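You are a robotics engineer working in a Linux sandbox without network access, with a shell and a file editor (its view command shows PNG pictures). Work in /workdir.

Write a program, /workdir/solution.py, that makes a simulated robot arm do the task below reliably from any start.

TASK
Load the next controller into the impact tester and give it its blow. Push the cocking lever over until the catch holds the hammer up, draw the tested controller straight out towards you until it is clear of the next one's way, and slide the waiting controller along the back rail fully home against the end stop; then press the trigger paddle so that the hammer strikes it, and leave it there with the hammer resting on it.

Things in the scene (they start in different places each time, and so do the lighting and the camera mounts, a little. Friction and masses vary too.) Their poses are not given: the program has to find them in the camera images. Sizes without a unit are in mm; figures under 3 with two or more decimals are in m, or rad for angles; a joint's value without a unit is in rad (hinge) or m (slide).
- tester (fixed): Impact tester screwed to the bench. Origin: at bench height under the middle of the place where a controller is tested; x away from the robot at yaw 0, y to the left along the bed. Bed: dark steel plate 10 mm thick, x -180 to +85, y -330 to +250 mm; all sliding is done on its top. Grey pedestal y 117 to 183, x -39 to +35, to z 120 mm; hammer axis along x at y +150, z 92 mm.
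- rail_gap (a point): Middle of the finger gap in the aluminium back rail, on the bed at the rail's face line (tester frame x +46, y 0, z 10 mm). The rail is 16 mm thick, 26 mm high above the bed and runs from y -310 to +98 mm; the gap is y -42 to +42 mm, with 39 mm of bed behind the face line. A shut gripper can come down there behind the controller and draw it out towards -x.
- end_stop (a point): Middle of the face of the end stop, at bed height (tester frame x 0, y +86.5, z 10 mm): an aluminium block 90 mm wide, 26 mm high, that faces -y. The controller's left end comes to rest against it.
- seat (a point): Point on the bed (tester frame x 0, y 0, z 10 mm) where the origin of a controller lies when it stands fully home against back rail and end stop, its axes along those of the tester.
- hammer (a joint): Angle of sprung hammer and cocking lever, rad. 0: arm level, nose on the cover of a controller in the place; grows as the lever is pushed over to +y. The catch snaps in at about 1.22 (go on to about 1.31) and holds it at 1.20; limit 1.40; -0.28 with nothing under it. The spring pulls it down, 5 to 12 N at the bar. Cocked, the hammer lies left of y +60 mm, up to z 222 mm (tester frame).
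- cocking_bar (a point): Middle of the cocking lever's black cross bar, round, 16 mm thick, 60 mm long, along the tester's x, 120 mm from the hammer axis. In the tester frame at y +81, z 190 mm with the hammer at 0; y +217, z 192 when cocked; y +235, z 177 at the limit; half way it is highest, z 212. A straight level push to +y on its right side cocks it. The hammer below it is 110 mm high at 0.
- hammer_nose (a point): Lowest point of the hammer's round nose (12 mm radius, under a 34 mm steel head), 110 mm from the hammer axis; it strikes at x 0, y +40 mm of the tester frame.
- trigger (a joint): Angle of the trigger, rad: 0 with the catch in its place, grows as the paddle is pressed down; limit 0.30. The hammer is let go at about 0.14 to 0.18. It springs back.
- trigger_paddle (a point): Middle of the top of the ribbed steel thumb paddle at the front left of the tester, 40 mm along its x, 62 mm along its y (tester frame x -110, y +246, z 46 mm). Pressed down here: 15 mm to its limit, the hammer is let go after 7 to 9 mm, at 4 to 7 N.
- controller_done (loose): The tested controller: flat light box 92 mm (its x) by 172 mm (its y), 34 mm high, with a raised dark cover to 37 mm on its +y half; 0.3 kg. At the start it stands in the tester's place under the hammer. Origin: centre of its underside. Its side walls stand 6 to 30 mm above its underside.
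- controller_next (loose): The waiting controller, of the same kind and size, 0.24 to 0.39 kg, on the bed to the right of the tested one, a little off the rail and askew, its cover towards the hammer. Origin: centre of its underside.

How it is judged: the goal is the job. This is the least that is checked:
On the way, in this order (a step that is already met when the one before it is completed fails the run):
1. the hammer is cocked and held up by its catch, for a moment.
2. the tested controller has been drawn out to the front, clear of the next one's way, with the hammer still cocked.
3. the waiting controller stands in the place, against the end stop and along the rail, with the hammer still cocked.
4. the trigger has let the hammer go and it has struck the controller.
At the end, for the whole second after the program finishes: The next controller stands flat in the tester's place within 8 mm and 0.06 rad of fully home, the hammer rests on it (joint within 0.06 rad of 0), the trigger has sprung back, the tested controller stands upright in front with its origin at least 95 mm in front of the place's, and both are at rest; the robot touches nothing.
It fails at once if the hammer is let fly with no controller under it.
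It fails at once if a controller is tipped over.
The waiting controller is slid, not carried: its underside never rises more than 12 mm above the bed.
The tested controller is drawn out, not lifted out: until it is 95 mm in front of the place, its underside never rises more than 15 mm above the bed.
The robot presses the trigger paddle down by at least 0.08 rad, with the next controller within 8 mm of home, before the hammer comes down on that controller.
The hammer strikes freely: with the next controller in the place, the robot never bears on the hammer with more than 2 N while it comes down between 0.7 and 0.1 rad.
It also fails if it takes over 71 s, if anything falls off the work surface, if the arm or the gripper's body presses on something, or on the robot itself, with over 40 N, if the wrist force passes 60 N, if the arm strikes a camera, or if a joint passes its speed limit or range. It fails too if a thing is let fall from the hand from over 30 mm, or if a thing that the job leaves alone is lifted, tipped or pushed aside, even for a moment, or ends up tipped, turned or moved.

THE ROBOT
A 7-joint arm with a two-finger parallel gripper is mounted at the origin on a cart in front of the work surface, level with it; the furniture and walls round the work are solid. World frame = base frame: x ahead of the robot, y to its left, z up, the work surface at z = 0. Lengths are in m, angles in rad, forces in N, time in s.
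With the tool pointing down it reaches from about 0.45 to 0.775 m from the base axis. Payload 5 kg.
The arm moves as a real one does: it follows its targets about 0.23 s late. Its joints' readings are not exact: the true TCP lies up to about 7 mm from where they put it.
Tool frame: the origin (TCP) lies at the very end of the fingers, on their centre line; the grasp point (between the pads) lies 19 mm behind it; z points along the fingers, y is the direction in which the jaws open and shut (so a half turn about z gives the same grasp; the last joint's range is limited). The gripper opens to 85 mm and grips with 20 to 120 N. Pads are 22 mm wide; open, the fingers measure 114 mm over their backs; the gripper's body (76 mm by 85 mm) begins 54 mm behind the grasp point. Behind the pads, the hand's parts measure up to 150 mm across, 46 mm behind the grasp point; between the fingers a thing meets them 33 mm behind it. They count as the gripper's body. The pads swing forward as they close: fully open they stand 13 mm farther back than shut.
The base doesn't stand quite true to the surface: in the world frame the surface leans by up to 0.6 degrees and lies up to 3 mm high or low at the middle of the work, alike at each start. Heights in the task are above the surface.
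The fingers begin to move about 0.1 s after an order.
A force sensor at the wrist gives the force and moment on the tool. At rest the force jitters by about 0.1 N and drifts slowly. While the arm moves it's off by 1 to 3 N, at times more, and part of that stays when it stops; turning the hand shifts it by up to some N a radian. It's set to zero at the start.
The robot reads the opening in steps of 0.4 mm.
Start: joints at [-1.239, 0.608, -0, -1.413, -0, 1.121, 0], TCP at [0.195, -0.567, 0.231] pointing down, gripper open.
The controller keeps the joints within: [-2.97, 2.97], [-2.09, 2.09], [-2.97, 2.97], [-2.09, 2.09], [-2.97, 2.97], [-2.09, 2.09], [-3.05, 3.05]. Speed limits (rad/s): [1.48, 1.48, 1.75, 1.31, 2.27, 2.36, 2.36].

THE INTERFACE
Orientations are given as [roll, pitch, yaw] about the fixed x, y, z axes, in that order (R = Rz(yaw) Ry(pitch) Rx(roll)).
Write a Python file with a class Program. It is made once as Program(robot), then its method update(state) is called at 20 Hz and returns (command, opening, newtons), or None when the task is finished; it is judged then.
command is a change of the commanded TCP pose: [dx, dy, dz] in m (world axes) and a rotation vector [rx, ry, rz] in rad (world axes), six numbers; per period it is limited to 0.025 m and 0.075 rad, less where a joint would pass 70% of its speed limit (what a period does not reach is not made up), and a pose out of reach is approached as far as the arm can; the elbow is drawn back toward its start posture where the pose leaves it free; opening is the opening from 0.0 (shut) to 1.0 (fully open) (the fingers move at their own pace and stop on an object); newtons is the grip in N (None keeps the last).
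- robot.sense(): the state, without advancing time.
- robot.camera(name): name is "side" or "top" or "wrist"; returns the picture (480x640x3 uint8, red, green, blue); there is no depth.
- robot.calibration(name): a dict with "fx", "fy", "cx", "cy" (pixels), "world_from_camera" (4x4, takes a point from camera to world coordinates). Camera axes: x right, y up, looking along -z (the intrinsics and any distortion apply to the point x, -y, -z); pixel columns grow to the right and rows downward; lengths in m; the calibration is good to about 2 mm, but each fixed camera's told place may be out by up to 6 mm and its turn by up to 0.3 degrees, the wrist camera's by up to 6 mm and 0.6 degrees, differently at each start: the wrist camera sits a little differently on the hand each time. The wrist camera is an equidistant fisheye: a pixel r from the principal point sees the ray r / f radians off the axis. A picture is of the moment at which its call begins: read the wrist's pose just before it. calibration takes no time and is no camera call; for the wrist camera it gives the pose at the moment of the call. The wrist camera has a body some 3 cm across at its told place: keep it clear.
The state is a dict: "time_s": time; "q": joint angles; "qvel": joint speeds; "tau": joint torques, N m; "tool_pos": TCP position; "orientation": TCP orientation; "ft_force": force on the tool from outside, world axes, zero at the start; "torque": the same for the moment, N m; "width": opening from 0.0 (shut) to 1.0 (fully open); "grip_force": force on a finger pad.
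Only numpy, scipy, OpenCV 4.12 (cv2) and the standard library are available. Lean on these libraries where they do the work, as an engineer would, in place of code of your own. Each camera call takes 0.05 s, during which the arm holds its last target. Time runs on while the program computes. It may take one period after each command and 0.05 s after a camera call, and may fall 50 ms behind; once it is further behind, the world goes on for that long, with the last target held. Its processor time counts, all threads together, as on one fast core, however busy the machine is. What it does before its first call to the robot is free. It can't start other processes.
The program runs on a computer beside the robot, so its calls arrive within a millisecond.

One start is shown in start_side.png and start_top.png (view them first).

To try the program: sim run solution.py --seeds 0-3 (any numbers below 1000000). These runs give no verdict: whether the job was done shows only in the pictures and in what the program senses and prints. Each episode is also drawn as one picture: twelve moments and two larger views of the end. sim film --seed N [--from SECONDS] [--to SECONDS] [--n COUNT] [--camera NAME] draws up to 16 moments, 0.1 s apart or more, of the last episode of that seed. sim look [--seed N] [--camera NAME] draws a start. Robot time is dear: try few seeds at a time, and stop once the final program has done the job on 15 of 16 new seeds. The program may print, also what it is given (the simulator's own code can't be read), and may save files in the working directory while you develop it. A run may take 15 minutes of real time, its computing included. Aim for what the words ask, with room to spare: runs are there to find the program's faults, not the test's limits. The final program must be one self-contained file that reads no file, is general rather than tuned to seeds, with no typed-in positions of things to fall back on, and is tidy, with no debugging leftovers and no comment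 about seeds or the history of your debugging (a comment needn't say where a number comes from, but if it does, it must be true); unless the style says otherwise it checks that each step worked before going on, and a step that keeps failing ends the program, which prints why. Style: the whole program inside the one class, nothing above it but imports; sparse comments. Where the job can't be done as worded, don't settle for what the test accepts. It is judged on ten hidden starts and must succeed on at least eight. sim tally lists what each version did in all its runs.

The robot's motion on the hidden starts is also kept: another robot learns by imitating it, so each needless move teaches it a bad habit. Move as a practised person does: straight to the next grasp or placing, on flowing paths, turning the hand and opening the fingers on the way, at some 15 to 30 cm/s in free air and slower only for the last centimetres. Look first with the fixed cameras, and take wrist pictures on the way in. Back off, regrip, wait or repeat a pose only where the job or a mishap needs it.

View /workdir/start_side.png

View /workdir/start_top.png

```bash
cd /workdir; ls -la; sim --help; sim run --help; sim look --help; sim film --help; nproc; python3 -c "import numpy, scipy, cv2; print(numpy.__version__, scipy.__version__, cv2.__version__)"
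```

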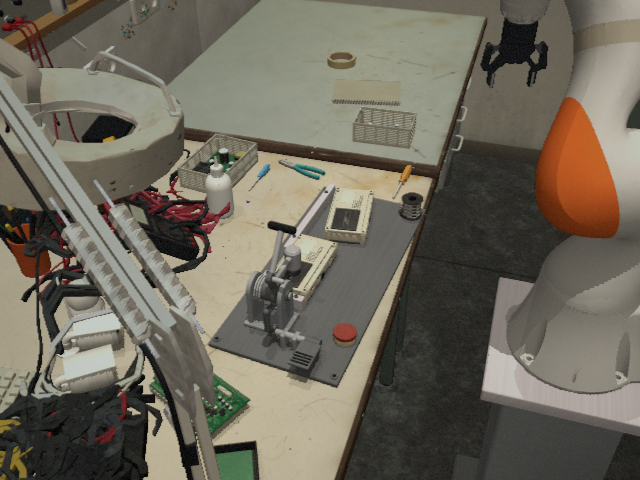

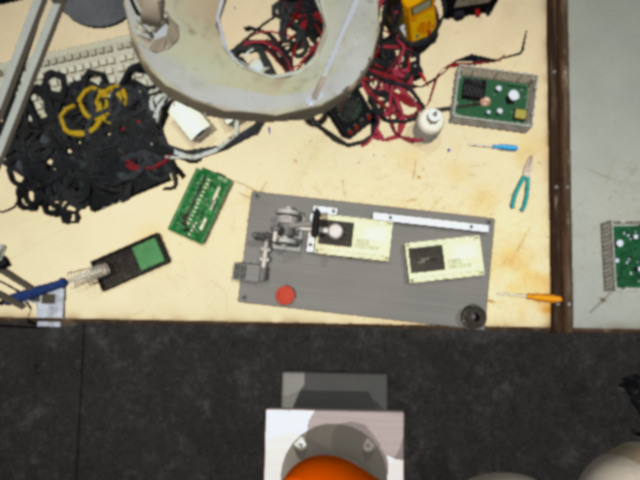

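```text
total 868
drwxr-xr-x  3 agent agent   4096 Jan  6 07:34 .
drwxr-xr-x 23 root  root    4096 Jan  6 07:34 ..
drwxr-xr-x  2 agent agent   4096 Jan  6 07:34 pics
-rw-r--r--  1 agent agent 505415 Jan  1  1970 start_side.png
-rw-r--r--  1 agent agent 366699 Jan  1  1970 start_top.png
usage: sim [-h] {run,look,film,tally} ...

positional arguments:
  {run,look,film,tally}

options:
  -h, --help            show this help message and exit
usage: sim run [-h] [--seeds SEEDS] [--film] program

positional arguments:
  program

options:
  -h, --help     show this help message and exit
  --seeds SEEDS
  --film
usage: sim look [-h] [--seed SEED] [--camera CAMERA]

options:
  -h, --help       show this help message and exit
  --seed SEED
  --camera CAMERA
usage: sim film [-h] [--seed SEED] [--from START] [--to STOP] [--n N]
                [--camera CAMERA]

options:
  -h, --help       show this help message and exit
  --seed SEED
  --from START
  --to STOP
  --n N
  --camera CAMERA
4
2.3.5 1.16.1 4.12.0
```

```bash
cd /workdir; mkdir -p data dev; cat > dev/grab.py <<'E'
import numpy as np, cv2, pickle, time, os
class Program:
    def __init__(s, robot):
        d={'state':robot.sense()}
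        for n in ('top','side','wrist'):
            d[n+'_cal']=robot.calibration(n); d[n]=robot.camera(n)
        k=len([f for f in os.listdir('/workdir/data') if f.startswith('g')])
        import hashlib
        pickle.dump(d,open('/workdir/data/g%s.pkl'%hashlib.md5(d['top'].tobytes()).hexdigest()[:6],'wb'))
        print(hashlib.md5(d['top'].tobytes()).hexdigest()[:6])
        np.set_printoptions(precision=4,suppress=True)
        print({k:v for k,v in d.items() if k not in('top','side','wrist')})
    def update(s,st): return None
E
time sim run dev/grab.py --seeds 0-1; ls data pics; sim look --seed 2; sim tally
```

```text
seed 0: ran (1.45 s)
  peaks (forces smoothed over 0.04 s; joint_speed as a share of its limit): {'wrist_N': 0.03, 'joint_speed': 0.0}
  printed:
    bb8cef
    {'state': {'time_s': 0.0, 'q': array([-1.239 ,  0.6078,  0.    , -1.4132, -0.    ,  1.1206,  0.    ]), 'qvel': array([-0.0023, -0.0008, -0.0013,  0.    ,  0.0008,  0.0032,  0.0003]), 'tau': array([ -0.3062, -58.2229,  -0.5461,  23.8172,  -0.6425,   0.0199,
             0.005 ]), 'tool_pos': array([ 0.1954, -0.5673,  0.2313]), 'orientation': array([-3.1416, -0.    , -1.239 ]), 'ft_force': array([0., 0., 0.]), 'torque': array([-0.0032, -0.002 , -0.0048]), 'grip_force': 0.0, 'width': 0.9981147540983607}, 'top_cal': {'fx': 618.3052079394753, 'fy': 618.3052079394753, 'cx': 328.87518165007924, 'cy': 252.0919256062827, 'world_from_camera': array([[ 0.0026,  0.9938, -0.1108,  0.378 ],
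           [-1.    ,  0.003 ,  0.0029,  0.0269],
           [ 0.0032,  0.1108,  0.9938,  1.4379],
           [ 0.    ,  0.    ,  0.    ,  1.    ]])}, 'side_cal': {'fx': 681.2827783807313, 'fy': 681.2827783807313, 'cx': 313.7848383334836, 'cy': 235.63428429055756, 'world_from_camera': array([[-0.9521,  0.1707, -0.2538,  0.1662],
           [-0.3054, -0.5755,  0.7587,  1.0035],
           [-0.0166,  0.7998,  0.6   ,  0.9282],
           [ 0.    ,  0.    ,  0.    ,  1.    ]])}, 'wrist_cal': {'fx': 371.64829954431775, 'fy': 371.64829954431775, 'cx': 323.34880695792117, 'cy': 243.565147687193, 'world_from_camera': array([[-0.9454,  0.309 ,  0.104 ,  0.2114],
           [-0.326 , -0.8957, -0.3024, -0.65  ],
           [-0.0003, -0.3198,  0.9475,  0.3742],
           [ 0.    ,  0.    ,  0.    ,  1.    ]])}}
seed 1: ran (1.45 s)
  peaks (forces smoothed over 0.04 s; joint_speed as a share of its limit): {'wrist_N': 0.03, 'joint_speed': 0.0}
  printed:
    4d7e8f
    {'state': {'time_s': 0.0, 'q': array([-1.239 ,  0.6078,  0.    , -1.4132,  0.    ,  1.1206, -0.    ]), 'qvel': array([-0.002 , -0.0001,  0.0023,  0.0017,  0.0011,  0.0018,  0.0008]), 'tau': array([ -0.3055, -58.2176,  -0.5435,  23.8236,  -0.6378,   0.0219,
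             0.0049]), 'tool_pos': array([ 0.1954, -0.5673,  0.2313]), 'orientation': array([-3.1416,  0.    , -1.239 ]), 'ft_force': array([0., 0., 0.]), 'torque': array([ 0.0047, -0.0108,  0.0032]), 'grip_force': 0.0, 'width': 0.9981147540983607}, 'top_cal': {'fx': 618.3052079394753, 'fy': 618.3052079394753, 'cx': 328.87518165007924, 'cy': 252.0919256062827, 'world_from_camera': array([[-0.0193,  0.9961, -0.0863,  0.3778],
           [-0.9998, -0.0187,  0.0079,  0.0162],
           [ 0.0063,  0.0865,  0.9962,  1.4334],
           [ 0.    ,  0.    ,  0.    ,  1.    ]])}, 'side_cal': {'fx': 681.2827783807313, 'fy': 681.2827783807313, 'cx': 313.7848383334836, 'cy': 235.63428429055756, 'world_from_camera': array([[-0.9575,  0.1681, -0.2343,  0.1836],
           [-0.2881, -0.5898,  0.7544,  1.0085],
           [-0.0114,  0.7899,  0.6132,  0.9515],
           [ 0.    ,  0.    ,  0.    ,  1.    ]])}, 'wrist_cal': {'fx': 371.64829954431775, 'fy': 371.64829954431775, 'cx': 323.34880695792117, 'cy': 243.565147687193, 'world_from_camera': array([[-0.9454,  0.309 ,  0.104 ,  0.2114],
           [-0.326 , -0.8957, -0.3024, -0.65  ],
           [-0.0003, -0.3198,  0.9475,  0.3742],
           [ 0.    ,  0.    ,  0.    ,  1.    ]])}}
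2 run
data:
g4d7e8f.pkl
gbb8cef.pkl

pics:
picture: /workdir/pics/look_1.png
version 1, dev/grab.py: 2 runs, on seeds 0-1; peak wrist force 0 N, highest fall 0 mm, largest shift of a thing to be left alone 0 mm
The program as it stands hasn't run.

real	0m6.819s
user	0m0.016s
sys	0m0.016s
```

```bash
cd /workdir; sim run dev/grab.py --seeds 2-9 | grep -E "^seed|^    [0-9a-f]{6}$"; cat > dev/v.py <<'E'
import pickle,glob,cv2,numpy as np,os
fs=sorted(glob.glob('data/g*.pkl'),key=os.path.getmtime)
T=[];S=[]
for f in fs:
    d=pickle.load(open(f,'rb'))
    T.append(cv2.resize(d['top'][130:370,180:560],None,fx=1.6,fy=1.6,interpolation=cv2.INTER_CUBIC)); S.append(cv2.resize(d['side'][150:420,160:480],None,fx=1.6,fy=1.6,interpolation=cv2.INTER_CUBIC))
cv2.imwrite('pics/t.png',np.vstack([np.hstack(T[i:i+3]) for i in (0,3,6)])[...,::-1])
cv2.imwrite('pics/s.png',np.vstack([np.hstack(S[i:i+3]) for i in (0,3,6)])[...,::-1])
cv2.imwrite('pics/w.png',d['wrist'][...,::-1])
print(fs)
E
python3 dev/v.py
```

View /workdir/pics/t.png

View /workdir/pics/s.png

View /workdir/pics/w.png

View /workdir/pics/look_1.png

```text
seed 2: ran (1.45 s)
    bceb87
seed 3: ran (1.45 s)
    382826
seed 4: ran (1.45 s)
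    96ae2d
seed 5: ran (1.45 s)
    c50220
seed 6: ran (1.45 s)
    2630bd
seed 7: ran (1.45 s)
    f5193a
seed 8: ran (1.45 s)
    ac3b8d
seed 9: ran (1.45 s)
    08166d
['data/g4d7e8f.pkl', 'data/gbb8cef.pkl', 'data/gbceb87.pkl', 'data/g382826.pkl', 'data/gc50220.pkl', 'data/g96ae2d.pkl', 'data/g2630bd.pkl', 'data/gf5193a.pkl', 'data/g08166d.pkl', 'data/gac3b8d.pkl']
```

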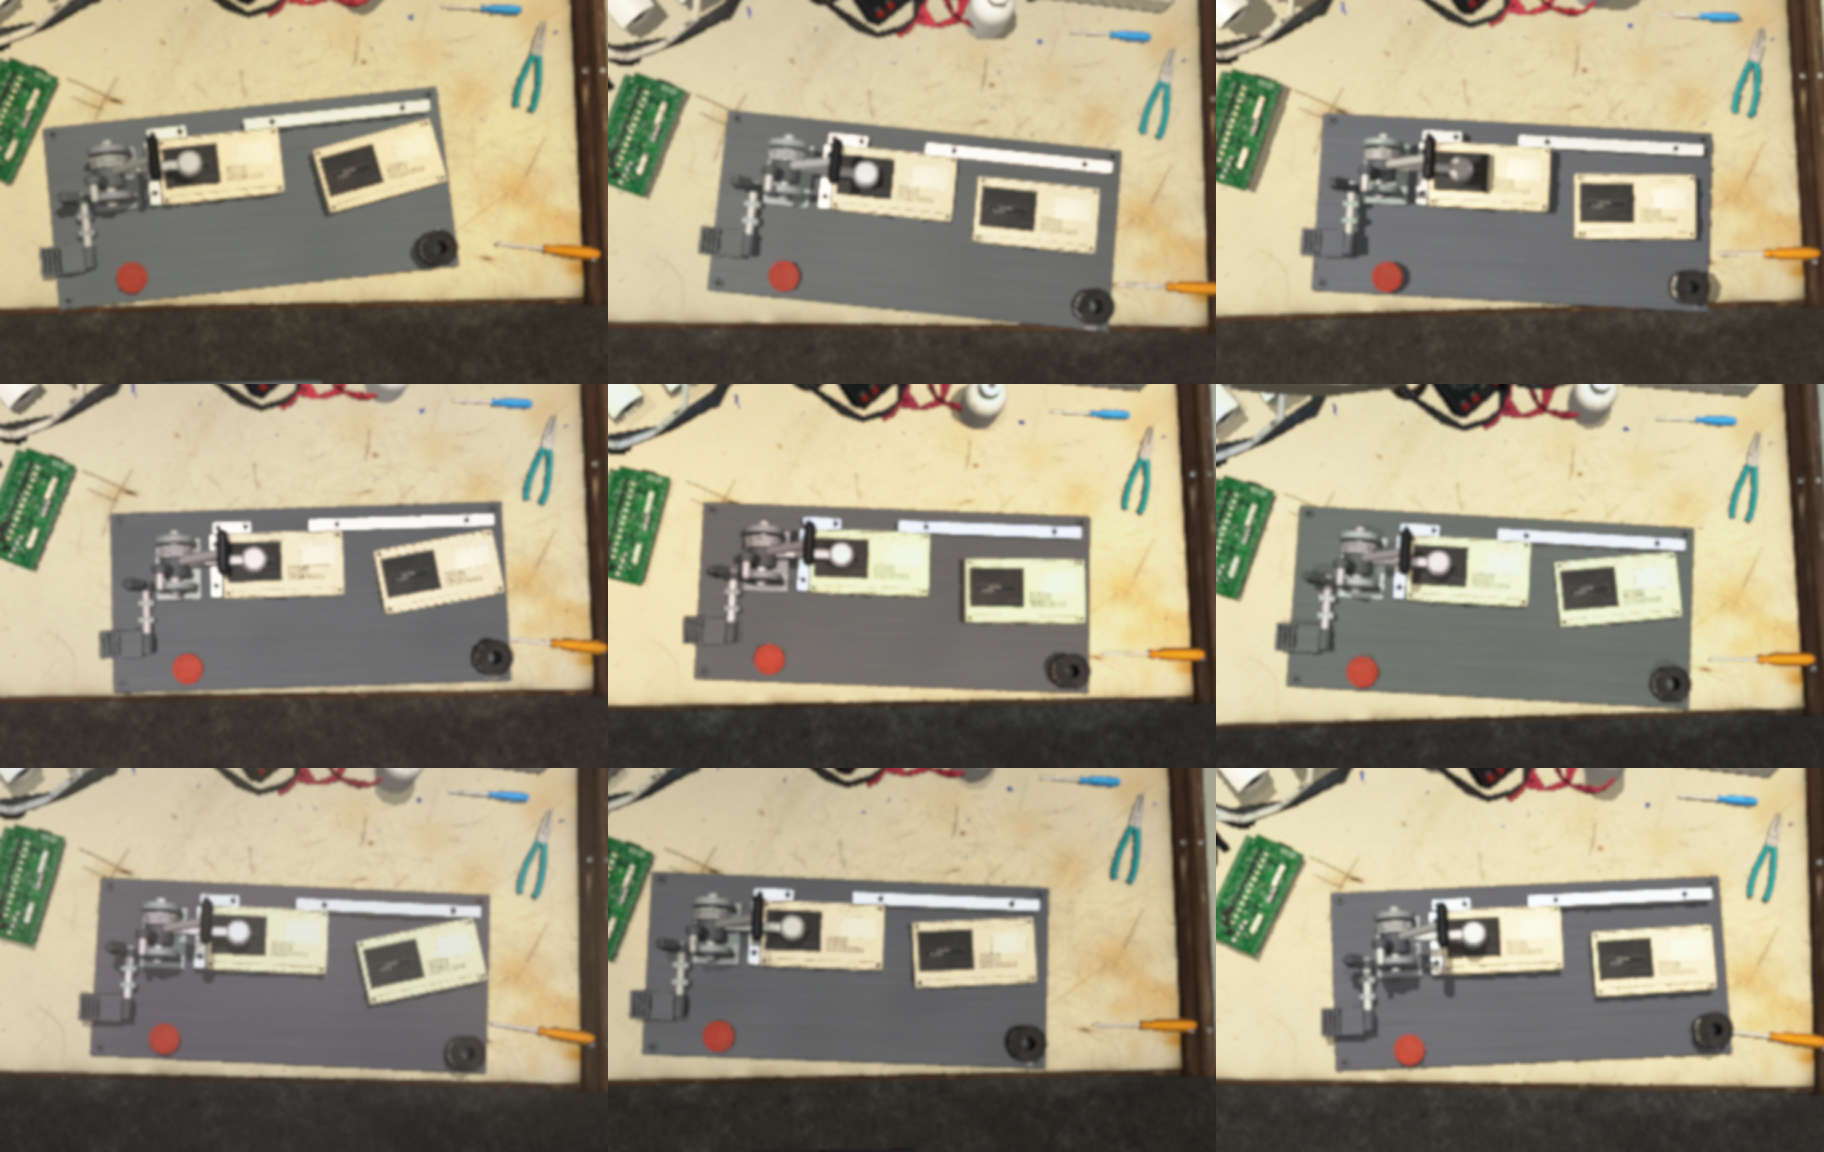

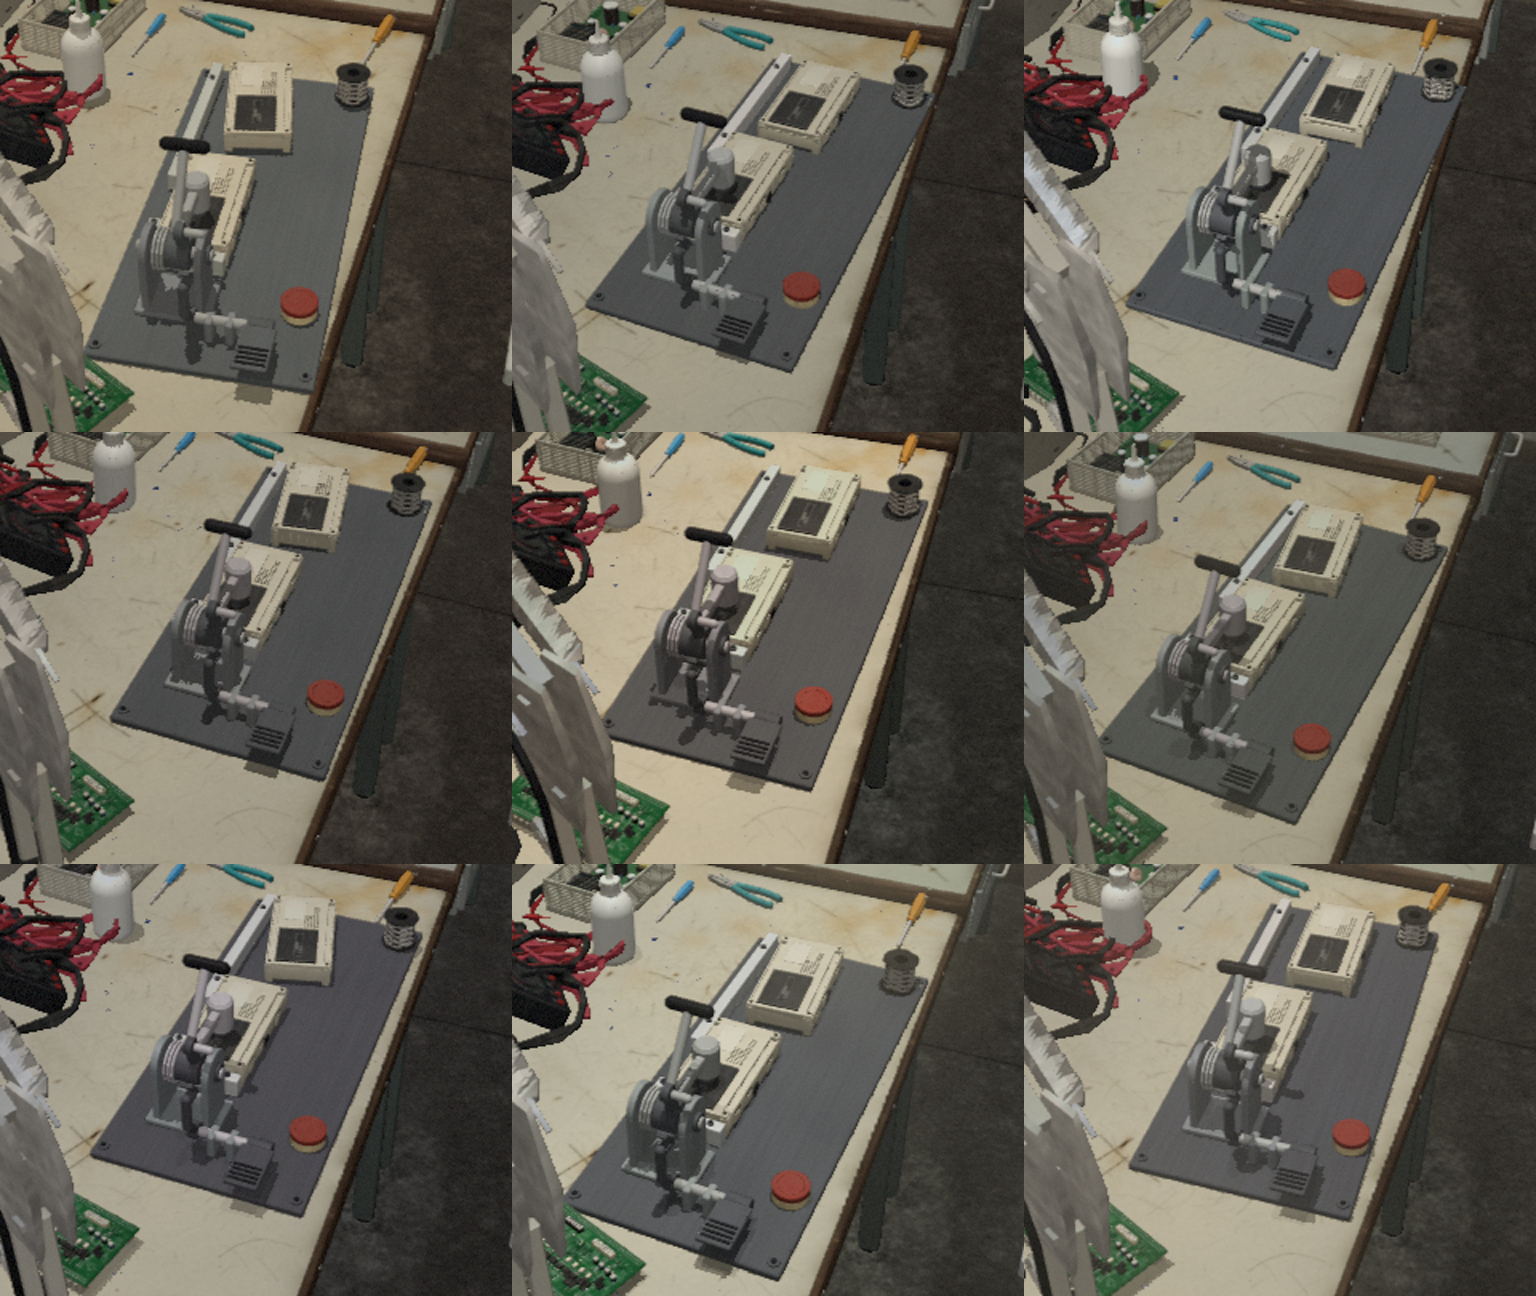

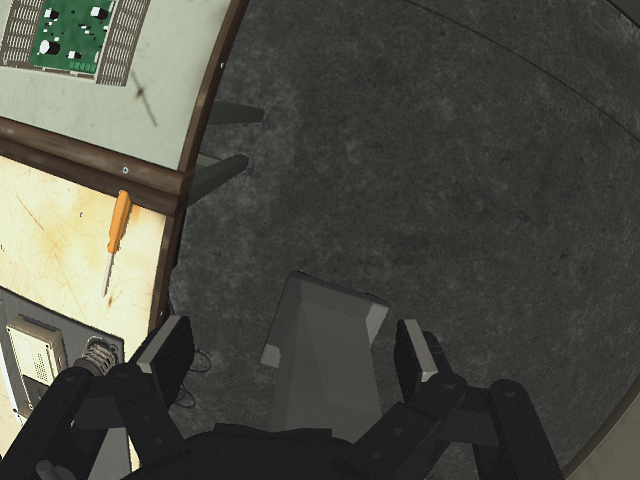

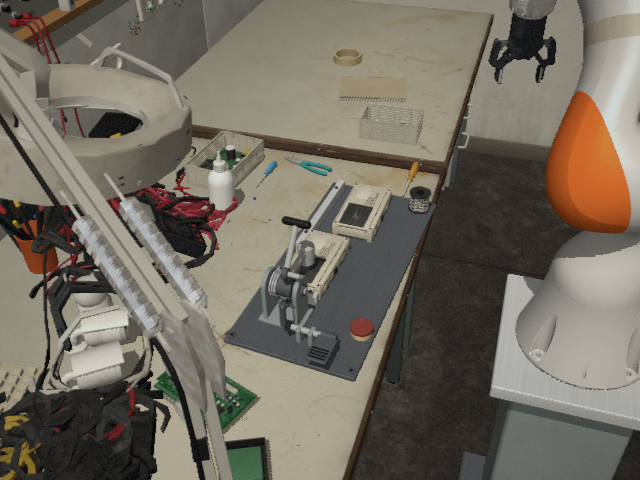

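```bash
cd /workdir; cat > dev/common.py <<'E'
import numpy as np, cv2, pickle, glob, os
from scipy.spatial.transform import Rotation as Rot
np.set_printoptions(precision=4,suppress=True,linewidth=160)
def pose(x,y,z,yaw):
    T=np.eye(4); T[:3,:3]=Rot.from_rotvec([0,0,yaw]).as_matrix(); T[:3,3]=x,y,z; return T
def app(T,P): return np.asarray(P)@T[:3,:3].T+T[:3,3]
def proj(cal,P,fish=False,W=None):
    W=cal['world_from_camera'] if W is None else W
    c=(P-W[:3,3])@W[:3,:3]*[1,-1,-1]
    if fish:
        r=np.hypot(c[...,0],c[...,1])+1e-12; k=np.arctan2(r,c[...,2])/r
    else: k=1/c[...,2]
    return np.stack([cal['cx']+cal['fx']*c[...,0]*k,cal['cy']+cal['fy']*c[...,1]*k],-1)
def ortho(img,cal,T,xs,ys,z,fish=False,W=None):
    X,Y=np.meshgrid(xs,ys,indexing='ij')
    uv=proj(cal,app(T,np.stack([X,Y,np.full_like(X,z)],-1)),fish,W).astype(np.float32)
    return cv2.remap(img,uv[...,0],uv[...,1],cv2.INTER_LINEAR)
def find(d):
    s=.004; xs=np.arange(.2,1,s); ys=np.arange(-.7,.7,s)
    g=cv2.cvtColor(d['top'],cv2.COLOR_RGB2GRAY)
    o=ortho(g,d['top_cal'],np.eye(4),xs,ys,.02).astype(np.float32)
    a=np.arange(-55,36)*s; b=np.arange(-95,76)*s
    A,B=np.meshgrid(a,b,indexing='ij'); best=(-1,)
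    for yaw in np.arange(-.3,.31,.02):
        x=(A*np.cos(yaw)+B*np.sin(yaw))*1e3; y=(-A*np.sin(yaw)+B*np.cos(yaw))*1e3
        box=lambda x0,x1,y0,y1:(x>x0)&(x<x1)&(y>y0)&(y<y1)
        t=np.zeros(A.shape,np.float32)
        t[box(-160,105,-350,270)]=1; t[box(-180,85,-330,250)]=-1
        t[box(-70,46,-330,-110)]=0;t[box(-46,46,-86,0)]=1;t[box(-46,62,0,100)]=0; t[box(46,62,-310,-42)]=1
        t-=(t!=0)*t[t!=0].mean()
        r=cv2.matchTemplate(o,t,cv2.TM_CCORR); _,m,_,l=cv2.minMaxLoc(r)
        if m>best[0]: best=(m,xs[l[1]+55],ys[l[0]+95],yaw)
    return best
E
cat > dev/t1.py <<'E'
from common import *
import time
O=[]
for f in sorted(glob.glob('data/g*.pkl'),key=os.path.getmtime):
    d=pickle.load(open(f,'rb')); t=time.time(); b=find(d); print(f,np.array(b),time.time()-t)
    o=ortho(d['top'],d['top_cal'],pose(b[1],b[2],0,b[3]),np.arange(.12,-.22,-.001),np.arange(.3,-.38,-.001),.036)
    cv2.rectangle(o,(50,35),(630,300),(255,0,0));cv2.rectangle(o,(342,58),(610,74),(255,0,0));cv2.rectangle(o,(214,74),(386,166),(255,0,0))
    O.append(o)
cv2.imwrite('pics/t.png',np.vstack([np.hstack(O[i:i+2]) for i in (0,2,4,6)])[...,::-1])
E
python3 dev/t1.py
```

View /workdir/pics/t.png

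```text
data/g4d7e8f.pkl [303032.1875      0.544       0.032       0.1   ] 0.04608154296875
data/gbb8cef.pkl [306023.4062      0.556      -0.044      -0.1   ] 0.03630232810974121
data/gbceb87.pkl [312038.7812      0.548      -0.04       -0.08  ] 0.03569817543029785
data/g382826.pkl [316537.0625      0.54       -0.052       0.02  ] 0.03521728515625
data/gc50220.pkl [341759.9375      0.552      -0.024      -0.06  ] 0.03694772720336914
data/g96ae2d.pkl [335448.3125      0.552      -0.016      -0.08  ] 0.03542280197143555
data/g2630bd.pkl [306522.5312      0.552      -0.04       -0.02  ] 0.035999298095703125
data/gf5193a.pkl [310591.5        0.556      0.02      -0.06 ] 0.037149906158447266
data/g08166d.pkl [338152.0625      0.564      -0.04        0.06  ] 0.034501075744628906
data/gac3b8d.pkl [315273.25       0.544      0.024      0.06 ] 0.0356297492980957
```

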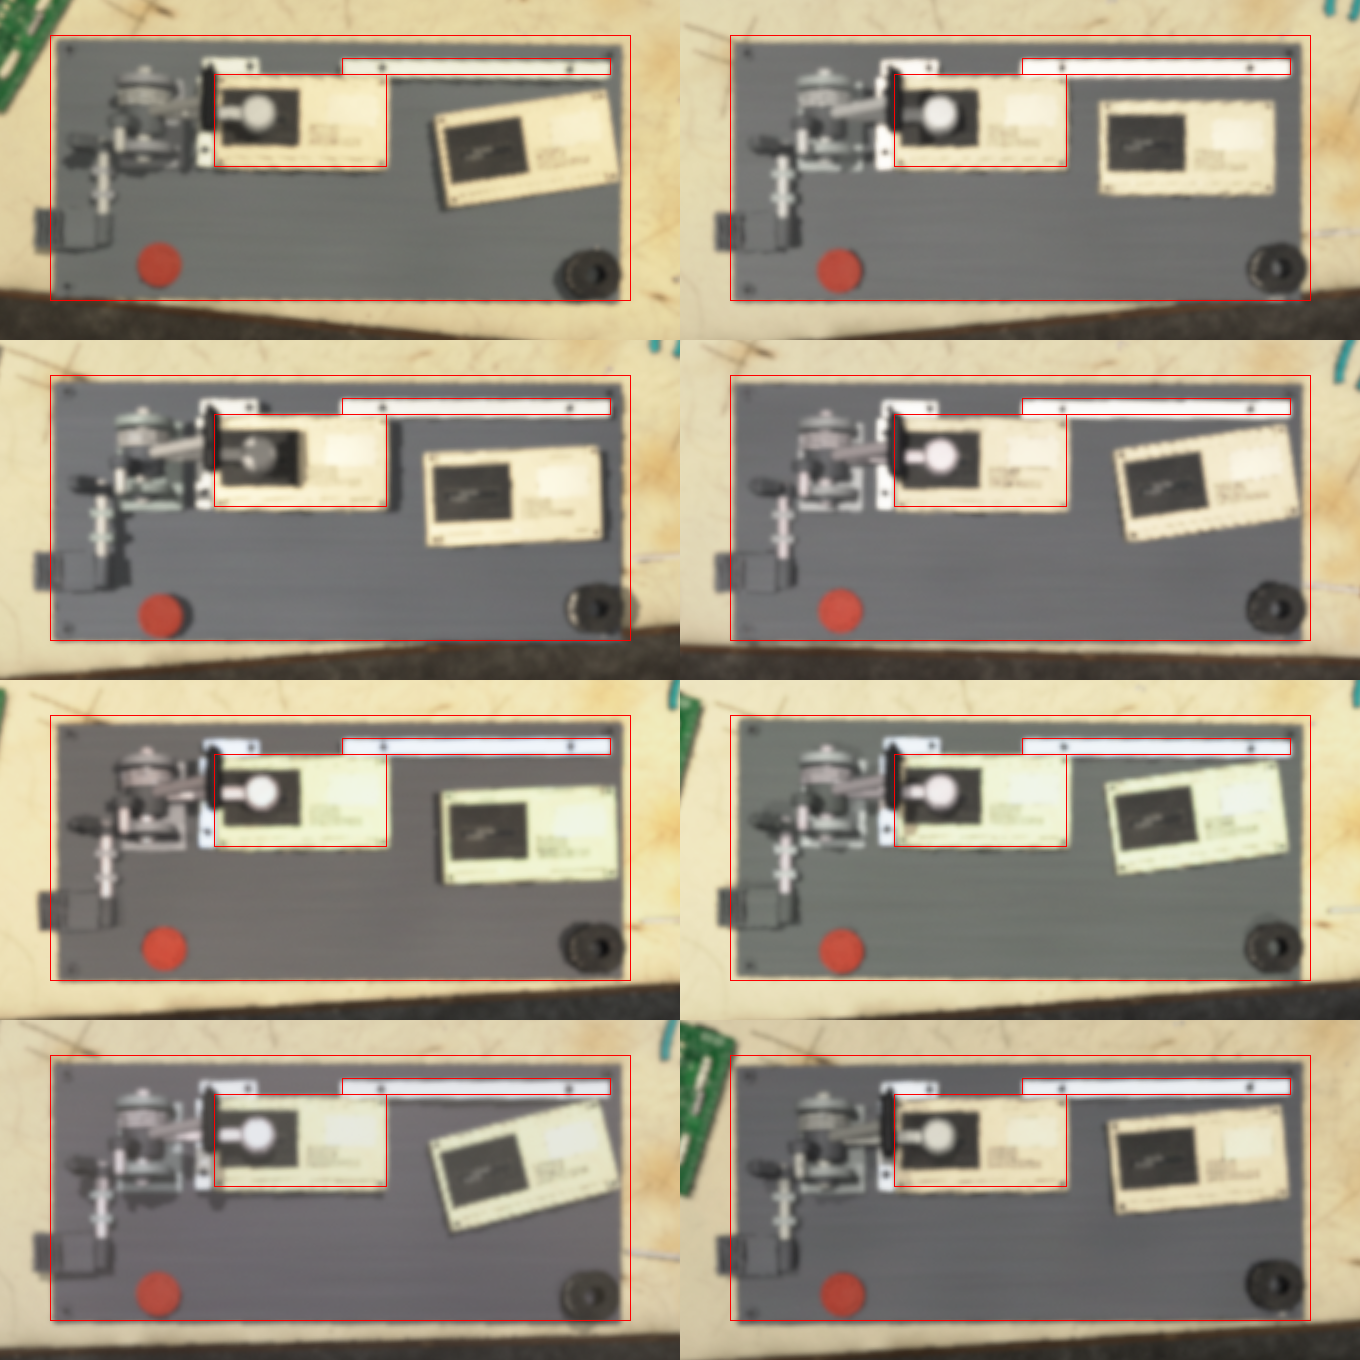

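```bash
cd /workdir; (cat dev/common.py; cat <<'E'
class Program:
    def __init__(s, robot):
        s.r=robot; st=robot.sense(); s.st=st
        s.d={'top_cal':robot.calibration('top'),'top':robot.camera('top'),'shots':[],'log':[]}
        b=find(s.d); s.T=pose(b[1],b[2],0,b[3]); s.yaw=b[3]; s.d['T']=s.T
        s.c=np.r_[st['tool_pos'],st['orientation'][2]]; s.open=1.; s.g=s.run()
    def shot(s,name):
        st=s.r.sense(); cal=s.r.calibration('wrist'); s.d['shots'].append((name,st,cal,s.r.camera('wrist')))
    def go(s,p,yaw,T,name=None,mid=False):
        a=s.c.copy(); b=np.r_[app(s.T,np.array(p)/1e3),yaw+s.yaw]; n=int(T*20)
        for i in range(1,n+1):
            u=i/n; yield a+(b-a)*(u*u*(3-2*u))
            if mid and i==n//2: s.shot(name+'_mid')
        for i in range(12): yield b
        if name: s.shot(name)
    def run(s):
        h=-np.pi/2
        s.shot('start'); s.open=0
        yield from s.go([-20,-250,240],h,2.5,'a',True)
        yield from s.go([0,0,240],h,1.5,'b',True)
        yield from s.go([0,30,185],h,1,'c')
        yield from s.go([0,-60,185],h,1,'c2')
        yield from s.go([0,-100,150],0,2,'d')
        yield from s.go([0,-200,150],-h,2,'e')
        yield from s.go([0,-200,150],h,3,'f')
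        yield from s.go([60,-20,100],h,1.5,'g')
        s.open=.45
        yield from s.go([-20,-200,100],h,1.5,'h',True)
        yield from s.go([-20,-340,75],h,1.5,'i')
    def update(s,st):
        s.d['log'].append((st,s.c.copy()))
        try: c=next(s.g)
        except StopIteration:
            pickle.dump(s.d,open('/workdir/data/f%d.pkl'%(abs(s.T[1,3])*1e3),'wb')); return None
        d=c-s.c; s.c=c
        return [*d[:3],0,0,d[3]],s.open,40
E
) > dev/fly.py; sim run dev/fly.py --seeds 0-1; ls data; cat > dev/v2.py <<'E'
from common import *
import sys
d=pickle.load(open(sys.argv[1],'rb'))
I=[]
for n,st,cal,im in d['shots']:
    im=im.copy(); cv2.putText(im,n,(10,30),0,1,(255,0,0),2); I.append(im)
I=I[1:13]
cv2.imwrite('pics/t.png',np.vstack([np.hstack(I[i:i+3]) for i in range(0,12,3)])[...,::-1])
for st,c in d['log'][::4]: print('%.2f'%st['time_s'],c,np.r_[st['tool_pos'],st['orientation'][2]]-c,st['ft_force'].round(1),round(st['width'],3))
E
python3 dev/v2.py $(ls data/f*|head -1) | head -70
```

View /workdir/pics/t.png

```text
seed 0: ran (25.55 s)
  peaks (forces smoothed over 0.04 s; joint_speed as a share of its limit): {'wrist_N': 1.18, 'joint_speed': 0.57}
seed 1: ran (25.55 s)
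  peaks (forces smoothed over 0.04 s; joint_speed as a share of its limit): {'wrist_N': 1.4, 'joint_speed': 0.57}
seed 0 drawn, picture: /workdir/pics/film_12_0.png
seed 1 drawn, picture: /workdir/pics/film_12_1.png
2 run
f32.pkl
f43.pkl
g08166d.pkl
g2630bd.pkl
g382826.pkl
g4d7e8f.pkl
g96ae2d.pkl
gac3b8d.pkl
gbb8cef.pkl
gbceb87.pkl
gc50220.pkl
gf5193a.pkl
0.05 [ 0.1954 -0.5673  0.2313 -1.239 ] [-0. -0.  0.  0.] [-0.   0.   0.2] 0.998
0.30 [ 0.2019 -0.5609  0.2315 -1.2432] [-0.0058 -0.0057 -0.0001  0.0036] [-0.5 -0.3  0.1] 0.856
0.50 [ 0.2197 -0.5433  0.2319 -1.2549] [-0.0166 -0.0164 -0.0004  0.0106] [-0.6 -0.2  0.5] 0.514
0.70 [ 0.2468 -0.5167  0.2326 -1.2726] [-0.0268 -0.0267 -0.0006  0.0173] [-0.4 -0.4 -0.7] 0.143
0.90 [ 0.2809 -0.483   0.2334 -1.295 ] [-0.0348 -0.0351 -0.0008  0.0228] [-0.6 -0.3  0. ] 0.0
1.10 [ 0.3199 -0.4446  0.2344 -1.3206] [-0.0404 -0.0412 -0.0009  0.0268] [-1.4 -0.5 -0.1] 0.0
1.30 [ 0.3616 -0.4035  0.2354 -1.3479] [-0.0438 -0.045  -0.0011  0.0292] [-0.9 -0.5  1. ] 0.0
1.55 [ 0.4039 -0.3618  0.2364 -1.3757] [-0.0396 -0.0406 -0.001   0.0266] [-0.9 -0.3  0.1] 0.0
1.75 [ 0.4446 -0.3217  0.2374 -1.4023] [-0.0428 -0.0439 -0.0011  0.0285] [-1.1 -0.2 -0.4] 0.0
1.95 [ 0.4814 -0.2854  0.2383 -1.4265] [-0.0403 -0.0416 -0.001   0.0271] [ 0.3  0.2 -0.4] 0.0
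2.15 [ 0.5123 -0.255   0.2391 -1.4467] [-0.0347 -0.0359 -0.0008  0.0234] [-0.4  0.7 -0.3] 0.0
2.35 [ 0.535  -0.2326  0.2397 -1.4616] [-0.0266 -0.0274 -0.0006  0.0181] [-0.4  0.1  0.3] 0.0
2.55 [ 0.5474 -0.2204  0.24   -1.4697] [-0.0161 -0.0166 -0.0004  0.011 ] [-0.5  0.2 -0.3] 0.0
2.75 [ 0.5491 -0.2187  0.24   -1.4708] [-0.0049 -0.0051 -0.0001  0.0037] [-0.4 -0.3  0.4] 0.0
2.95 [ 0.5491 -0.2187  0.24   -1.4708] [-0.001  -0.001  -0.      0.0008] [-1.2 -0.5 -0.1] 0.0
3.15 [ 0.5491 -0.2187  0.24   -1.4708] [-0.0002 -0.0002 -0.      0.0002] [-0.9 -0.5  0.1] 0.0
3.40 [ 0.549  -0.2156  0.24   -1.4708] [ 0.0001 -0.0032  0.     -0.    ] [-1.1 -0.8  0.3] 0.0
3.60 [ 0.5485 -0.1927  0.24   -1.4708] [ 0.0004 -0.0204 -0.0001 -0.0003] [-1.  -1.6 -0.8] 0.0
3.80 [ 0.5477 -0.1537  0.24   -1.4708] [ 0.001  -0.038  -0.     -0.0003] [-0.4 -1.6 -0. ] 0.0
4.00 [ 0.5468 -0.1059  0.24   -1.4708] [ 0.0016 -0.0493  0.     -0.0003] [-1.2 -0.9 -0.5] 0.0
4.25 [ 0.5458 -0.0563  0.24   -1.4708] [ 0.0017 -0.0468  0.     -0.    ] [-1.1 -1.9 -0.3] 0.0
4.45 [ 0.5449 -0.012   0.24   -1.4708] [ 0.0018 -0.048   0.     -0.0001] [-1.3 -0.7  0.5] 0.0
4.65 [ 0.5442  0.0198  0.24   -1.4708] [ 0.0015 -0.0375  0.      0.0002] [-0.3 -0.8  0.3] 0.0
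4.85 [ 0.544   0.032   0.24   -1.4708] [ 0.0008 -0.0183  0.      0.0004] [-0.6  0.4  0.2] 0.0
5.05 [ 0.544   0.032   0.24   -1.4708] [ 0.0002 -0.0042  0.      0.0003] [-1.3 -0.1  0. ] 0.0
5.25 [ 0.544   0.032   0.24   -1.4708] [ 0.     -0.0008  0.      0.0001] [-1.1 -0.4 -0.2] 0.0
5.45 [ 0.544   0.032   0.24   -1.4708] [ 0.     -0.0002  0.      0.    ] [-1.1 -0.7 -0. ] 0.0
5.70 [ 0.5437  0.0351  0.2343 -1.4708] [ 0.0003 -0.0028  0.0051 -0.0002] [-1.  -0.9  0.3] 0.0
5.90 [ 0.5429  0.0425  0.2206 -1.4708] [ 0.0008 -0.007   0.0128 -0.0001] [-1.2 -0.5  0.4] 0.0
6.10 [ 0.5421  0.0513  0.2044 -1.4708] [ 0.001  -0.0091  0.0167 -0.    ] [-1.2 -0.4  0.4] 0.0
6.30 [ 0.5413  0.0587  0.1907 -1.4708] [ 0.001  -0.0083  0.0153  0.    ] [-0.7 -0.6 -0.3] 0.0
6.50 [ 0.541   0.0619  0.185  -1.4708] [ 0.0005 -0.0044  0.0081  0.    ] [-0.8 -0.7 -0.4] 0.0
6.70 [ 0.541   0.0619  0.185  -1.4708] [ 0.0001 -0.001   0.0019  0.0001] [-1.3 -0.9  0. ] 0.0
6.90 [ 0.541   0.0619  0.185  -1.4708] [ 0.     -0.0002  0.0004  0.0001] [-1.  -0.5 -0. ] 0.0
7.10 [ 0.541   0.0619  0.185  -1.4708] [-0.     -0.      0.0001  0.    ] [-0.8 -0.7  0. ] 0.0
7.35 [ 0.5419  0.0525  0.185  -1.4708] [-0.0008  0.0083  0.      0.0001] [-1.4 -0.4  0.1] 0.0
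7.55 [ 0.5442  0.0303  0.185  -1.4708] [-0.0021  0.0209  0.      0.0003] [-1.2 -0.2 -0. ] 0.0
7.75 [ 0.5468  0.0038  0.185  -1.4708] [-0.0026  0.0273  0.      0.0001] [-1.3 -1.   0.7] 0.0
7.95 [ 0.5491 -0.0184  0.185  -1.4708] [-0.0022  0.0249  0.     -0.    ] [-0.4 -0.5  0.4] 0.0
8.15 [ 0.55   -0.0277  0.185  -1.4708] [-0.0011  0.0132 -0.     -0.0002] [-0.7 -1.3  0.1] 0.0
8.35 [ 0.55   -0.0277  0.185  -1.4708] [-0.0003  0.003   0.     -0.0002] [-1.1 -0.9 -0. ] 0.0
8.55 [ 0.55   -0.0277  0.185  -1.4708] [-0.0001  0.0006  0.     -0.0001] [-1.  -0.3  0.2] 0.0
8.75 [ 0.55   -0.0277  0.185  -1.4708] [-0.      0.0001  0.      0.    ] [-1.  -0.4  0.1] 0.0
9.00 [ 0.5501 -0.0288  0.184  -1.4268] [-0.0001  0.001   0.0009 -0.0391] [-1.  -0.5  0.1] 0.0
9.20 [ 0.5504 -0.0318  0.1814 -1.3074] [-0.0003  0.0028  0.0025 -0.1109] [-0.5 -0.   0.3] 0.0
9.40 [ 0.5509 -0.0363  0.1774 -1.1315] [-0.0005  0.0044  0.0039 -0.1753] [-0.4  0.2 -0.4] 0.0
9.60 [ 0.5514 -0.0417  0.1727 -0.9179] [-0.0006  0.0056  0.0049 -0.2218] [0.4 0.9 0.4] 0.0
9.80 [ 0.552  -0.0476  0.1675 -0.6854] [-0.0007  0.0063  0.0055 -0.248 ] [1.2 1.  1.1] 0.0
10.00 [ 0.5526 -0.0535  0.1623 -0.4529] [-0.0007  0.0064  0.0056 -0.2536] [ 2.3  2.8 -0.1] 0.0
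10.20 [ 0.5531 -0.0589  0.1576 -0.2393] [-0.0007  0.006   0.0052 -0.2386] [2.3 3.7 0.8] 0.0
10.40 [ 0.5536 -0.0634  0.1536 -0.0634] [-0.0006  0.0051  0.0044 -0.2028] [ 2.5  4.9 -0.1] 0.0
10.60 [ 0.5539 -0.0664  0.151   0.056 ] [-0.0004  0.0037  0.0032 -0.1463] [ 2.9  5.6 -0.1] 0.0
10.80 [ 0.554  -0.0675  0.15    0.1   ] [-0.0002  0.0017  0.0015 -0.0692] [ 1.5  6.6 -0.1] 0.0
11.00 [ 0.554  -0.0675  0.15    0.1   ] [-0.      0.0004  0.0003 -0.0162] [1.8 6.2 0.1] 0.0
11.20 [ 0.554  -0.0675  0.15    0.1   ] [-0.      0.0001  0.0001 -0.0032] [1.9 6.6 0.1] 0.0
11.40 [ 0.554  -0.0675  0.15    0.1   ] [-0.      0.      0.     -0.0006] [1.9 6.6 0.2] 0.0
11.65 [ 0.5543 -0.0703  0.15    0.144 ] [-0.0003  0.0025  0.     -0.0391] [1.8 6.7 0. ] 0.0
11.85 [ 0.555  -0.0778  0.15    0.2634] [-0.0007  0.0071  0.     -0.1108] [1.3 7.  0.6] 0.0
12.05 [ 0.5561 -0.089   0.15    0.4393] [-0.0011  0.0112  0.     -0.1753] [1.7 7.6 0.1] 0.0
12.25 [ 0.5575 -0.1025  0.15    0.6529] [-0.0014  0.0141 -0.     -0.2217] [0.8 8.7 0.1] 0.0
12.45 [ 0.559  -0.1173  0.15    0.8854] [-0.0015  0.0158 -0.     -0.2479] [0.2 9.1 0.4] 0.0
12.65 [ 0.5605 -0.132   0.15    1.1179] [-0.0016  0.0161 -0.0001 -0.2535] [-1.   9.6  0.7] 0.0
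12.85 [ 0.5618 -0.1455  0.15    1.3315] [-0.0015  0.0152 -0.0001 -0.2384] [-2.1 10.2  0.2] 0.0
13.05 [ 0.5629 -0.1567  0.15    1.5074] [-0.0012  0.0129 -0.     -0.2027] [-3.9 10.1  0.4] 0.0
13.25 [ 0.5637 -0.1642  0.15    1.6268] [-0.0009  0.0093 -0.     -0.1463] [-3.7 10.2  0.3] 0.0
13.45 [ 0.564  -0.167   0.15    1.6708] [-0.0004  0.0043 -0.     -0.0693] [-5.2  8.7  0.2] 0.0
13.65 [ 0.564  -0.167   0.15    1.6708] [-0.0001  0.001  -0.     -0.0162] [-5.   9.4 -0.1] 0.0
13.85 [ 0.564  -0.167   0.15    1.6708] [-0.      0.0002 -0.     -0.0032] [-5.3  9.7 -0.3] 0.0
14.05 [ 0.564  -0.167   0.15    1.6708] [-0.      0.     -0.     -0.0006] [-5.2  9.7 -0.1] 0.0
14.30 [ 0.564  -0.167   0.15    1.6308] [-0.      0.     -0.      0.0355] [-5.4  9.5  0. ] 0.0
Exception ignored on flushing sys.stdout:
BrokenPipeError: [Errno 32] Broken pipe
```

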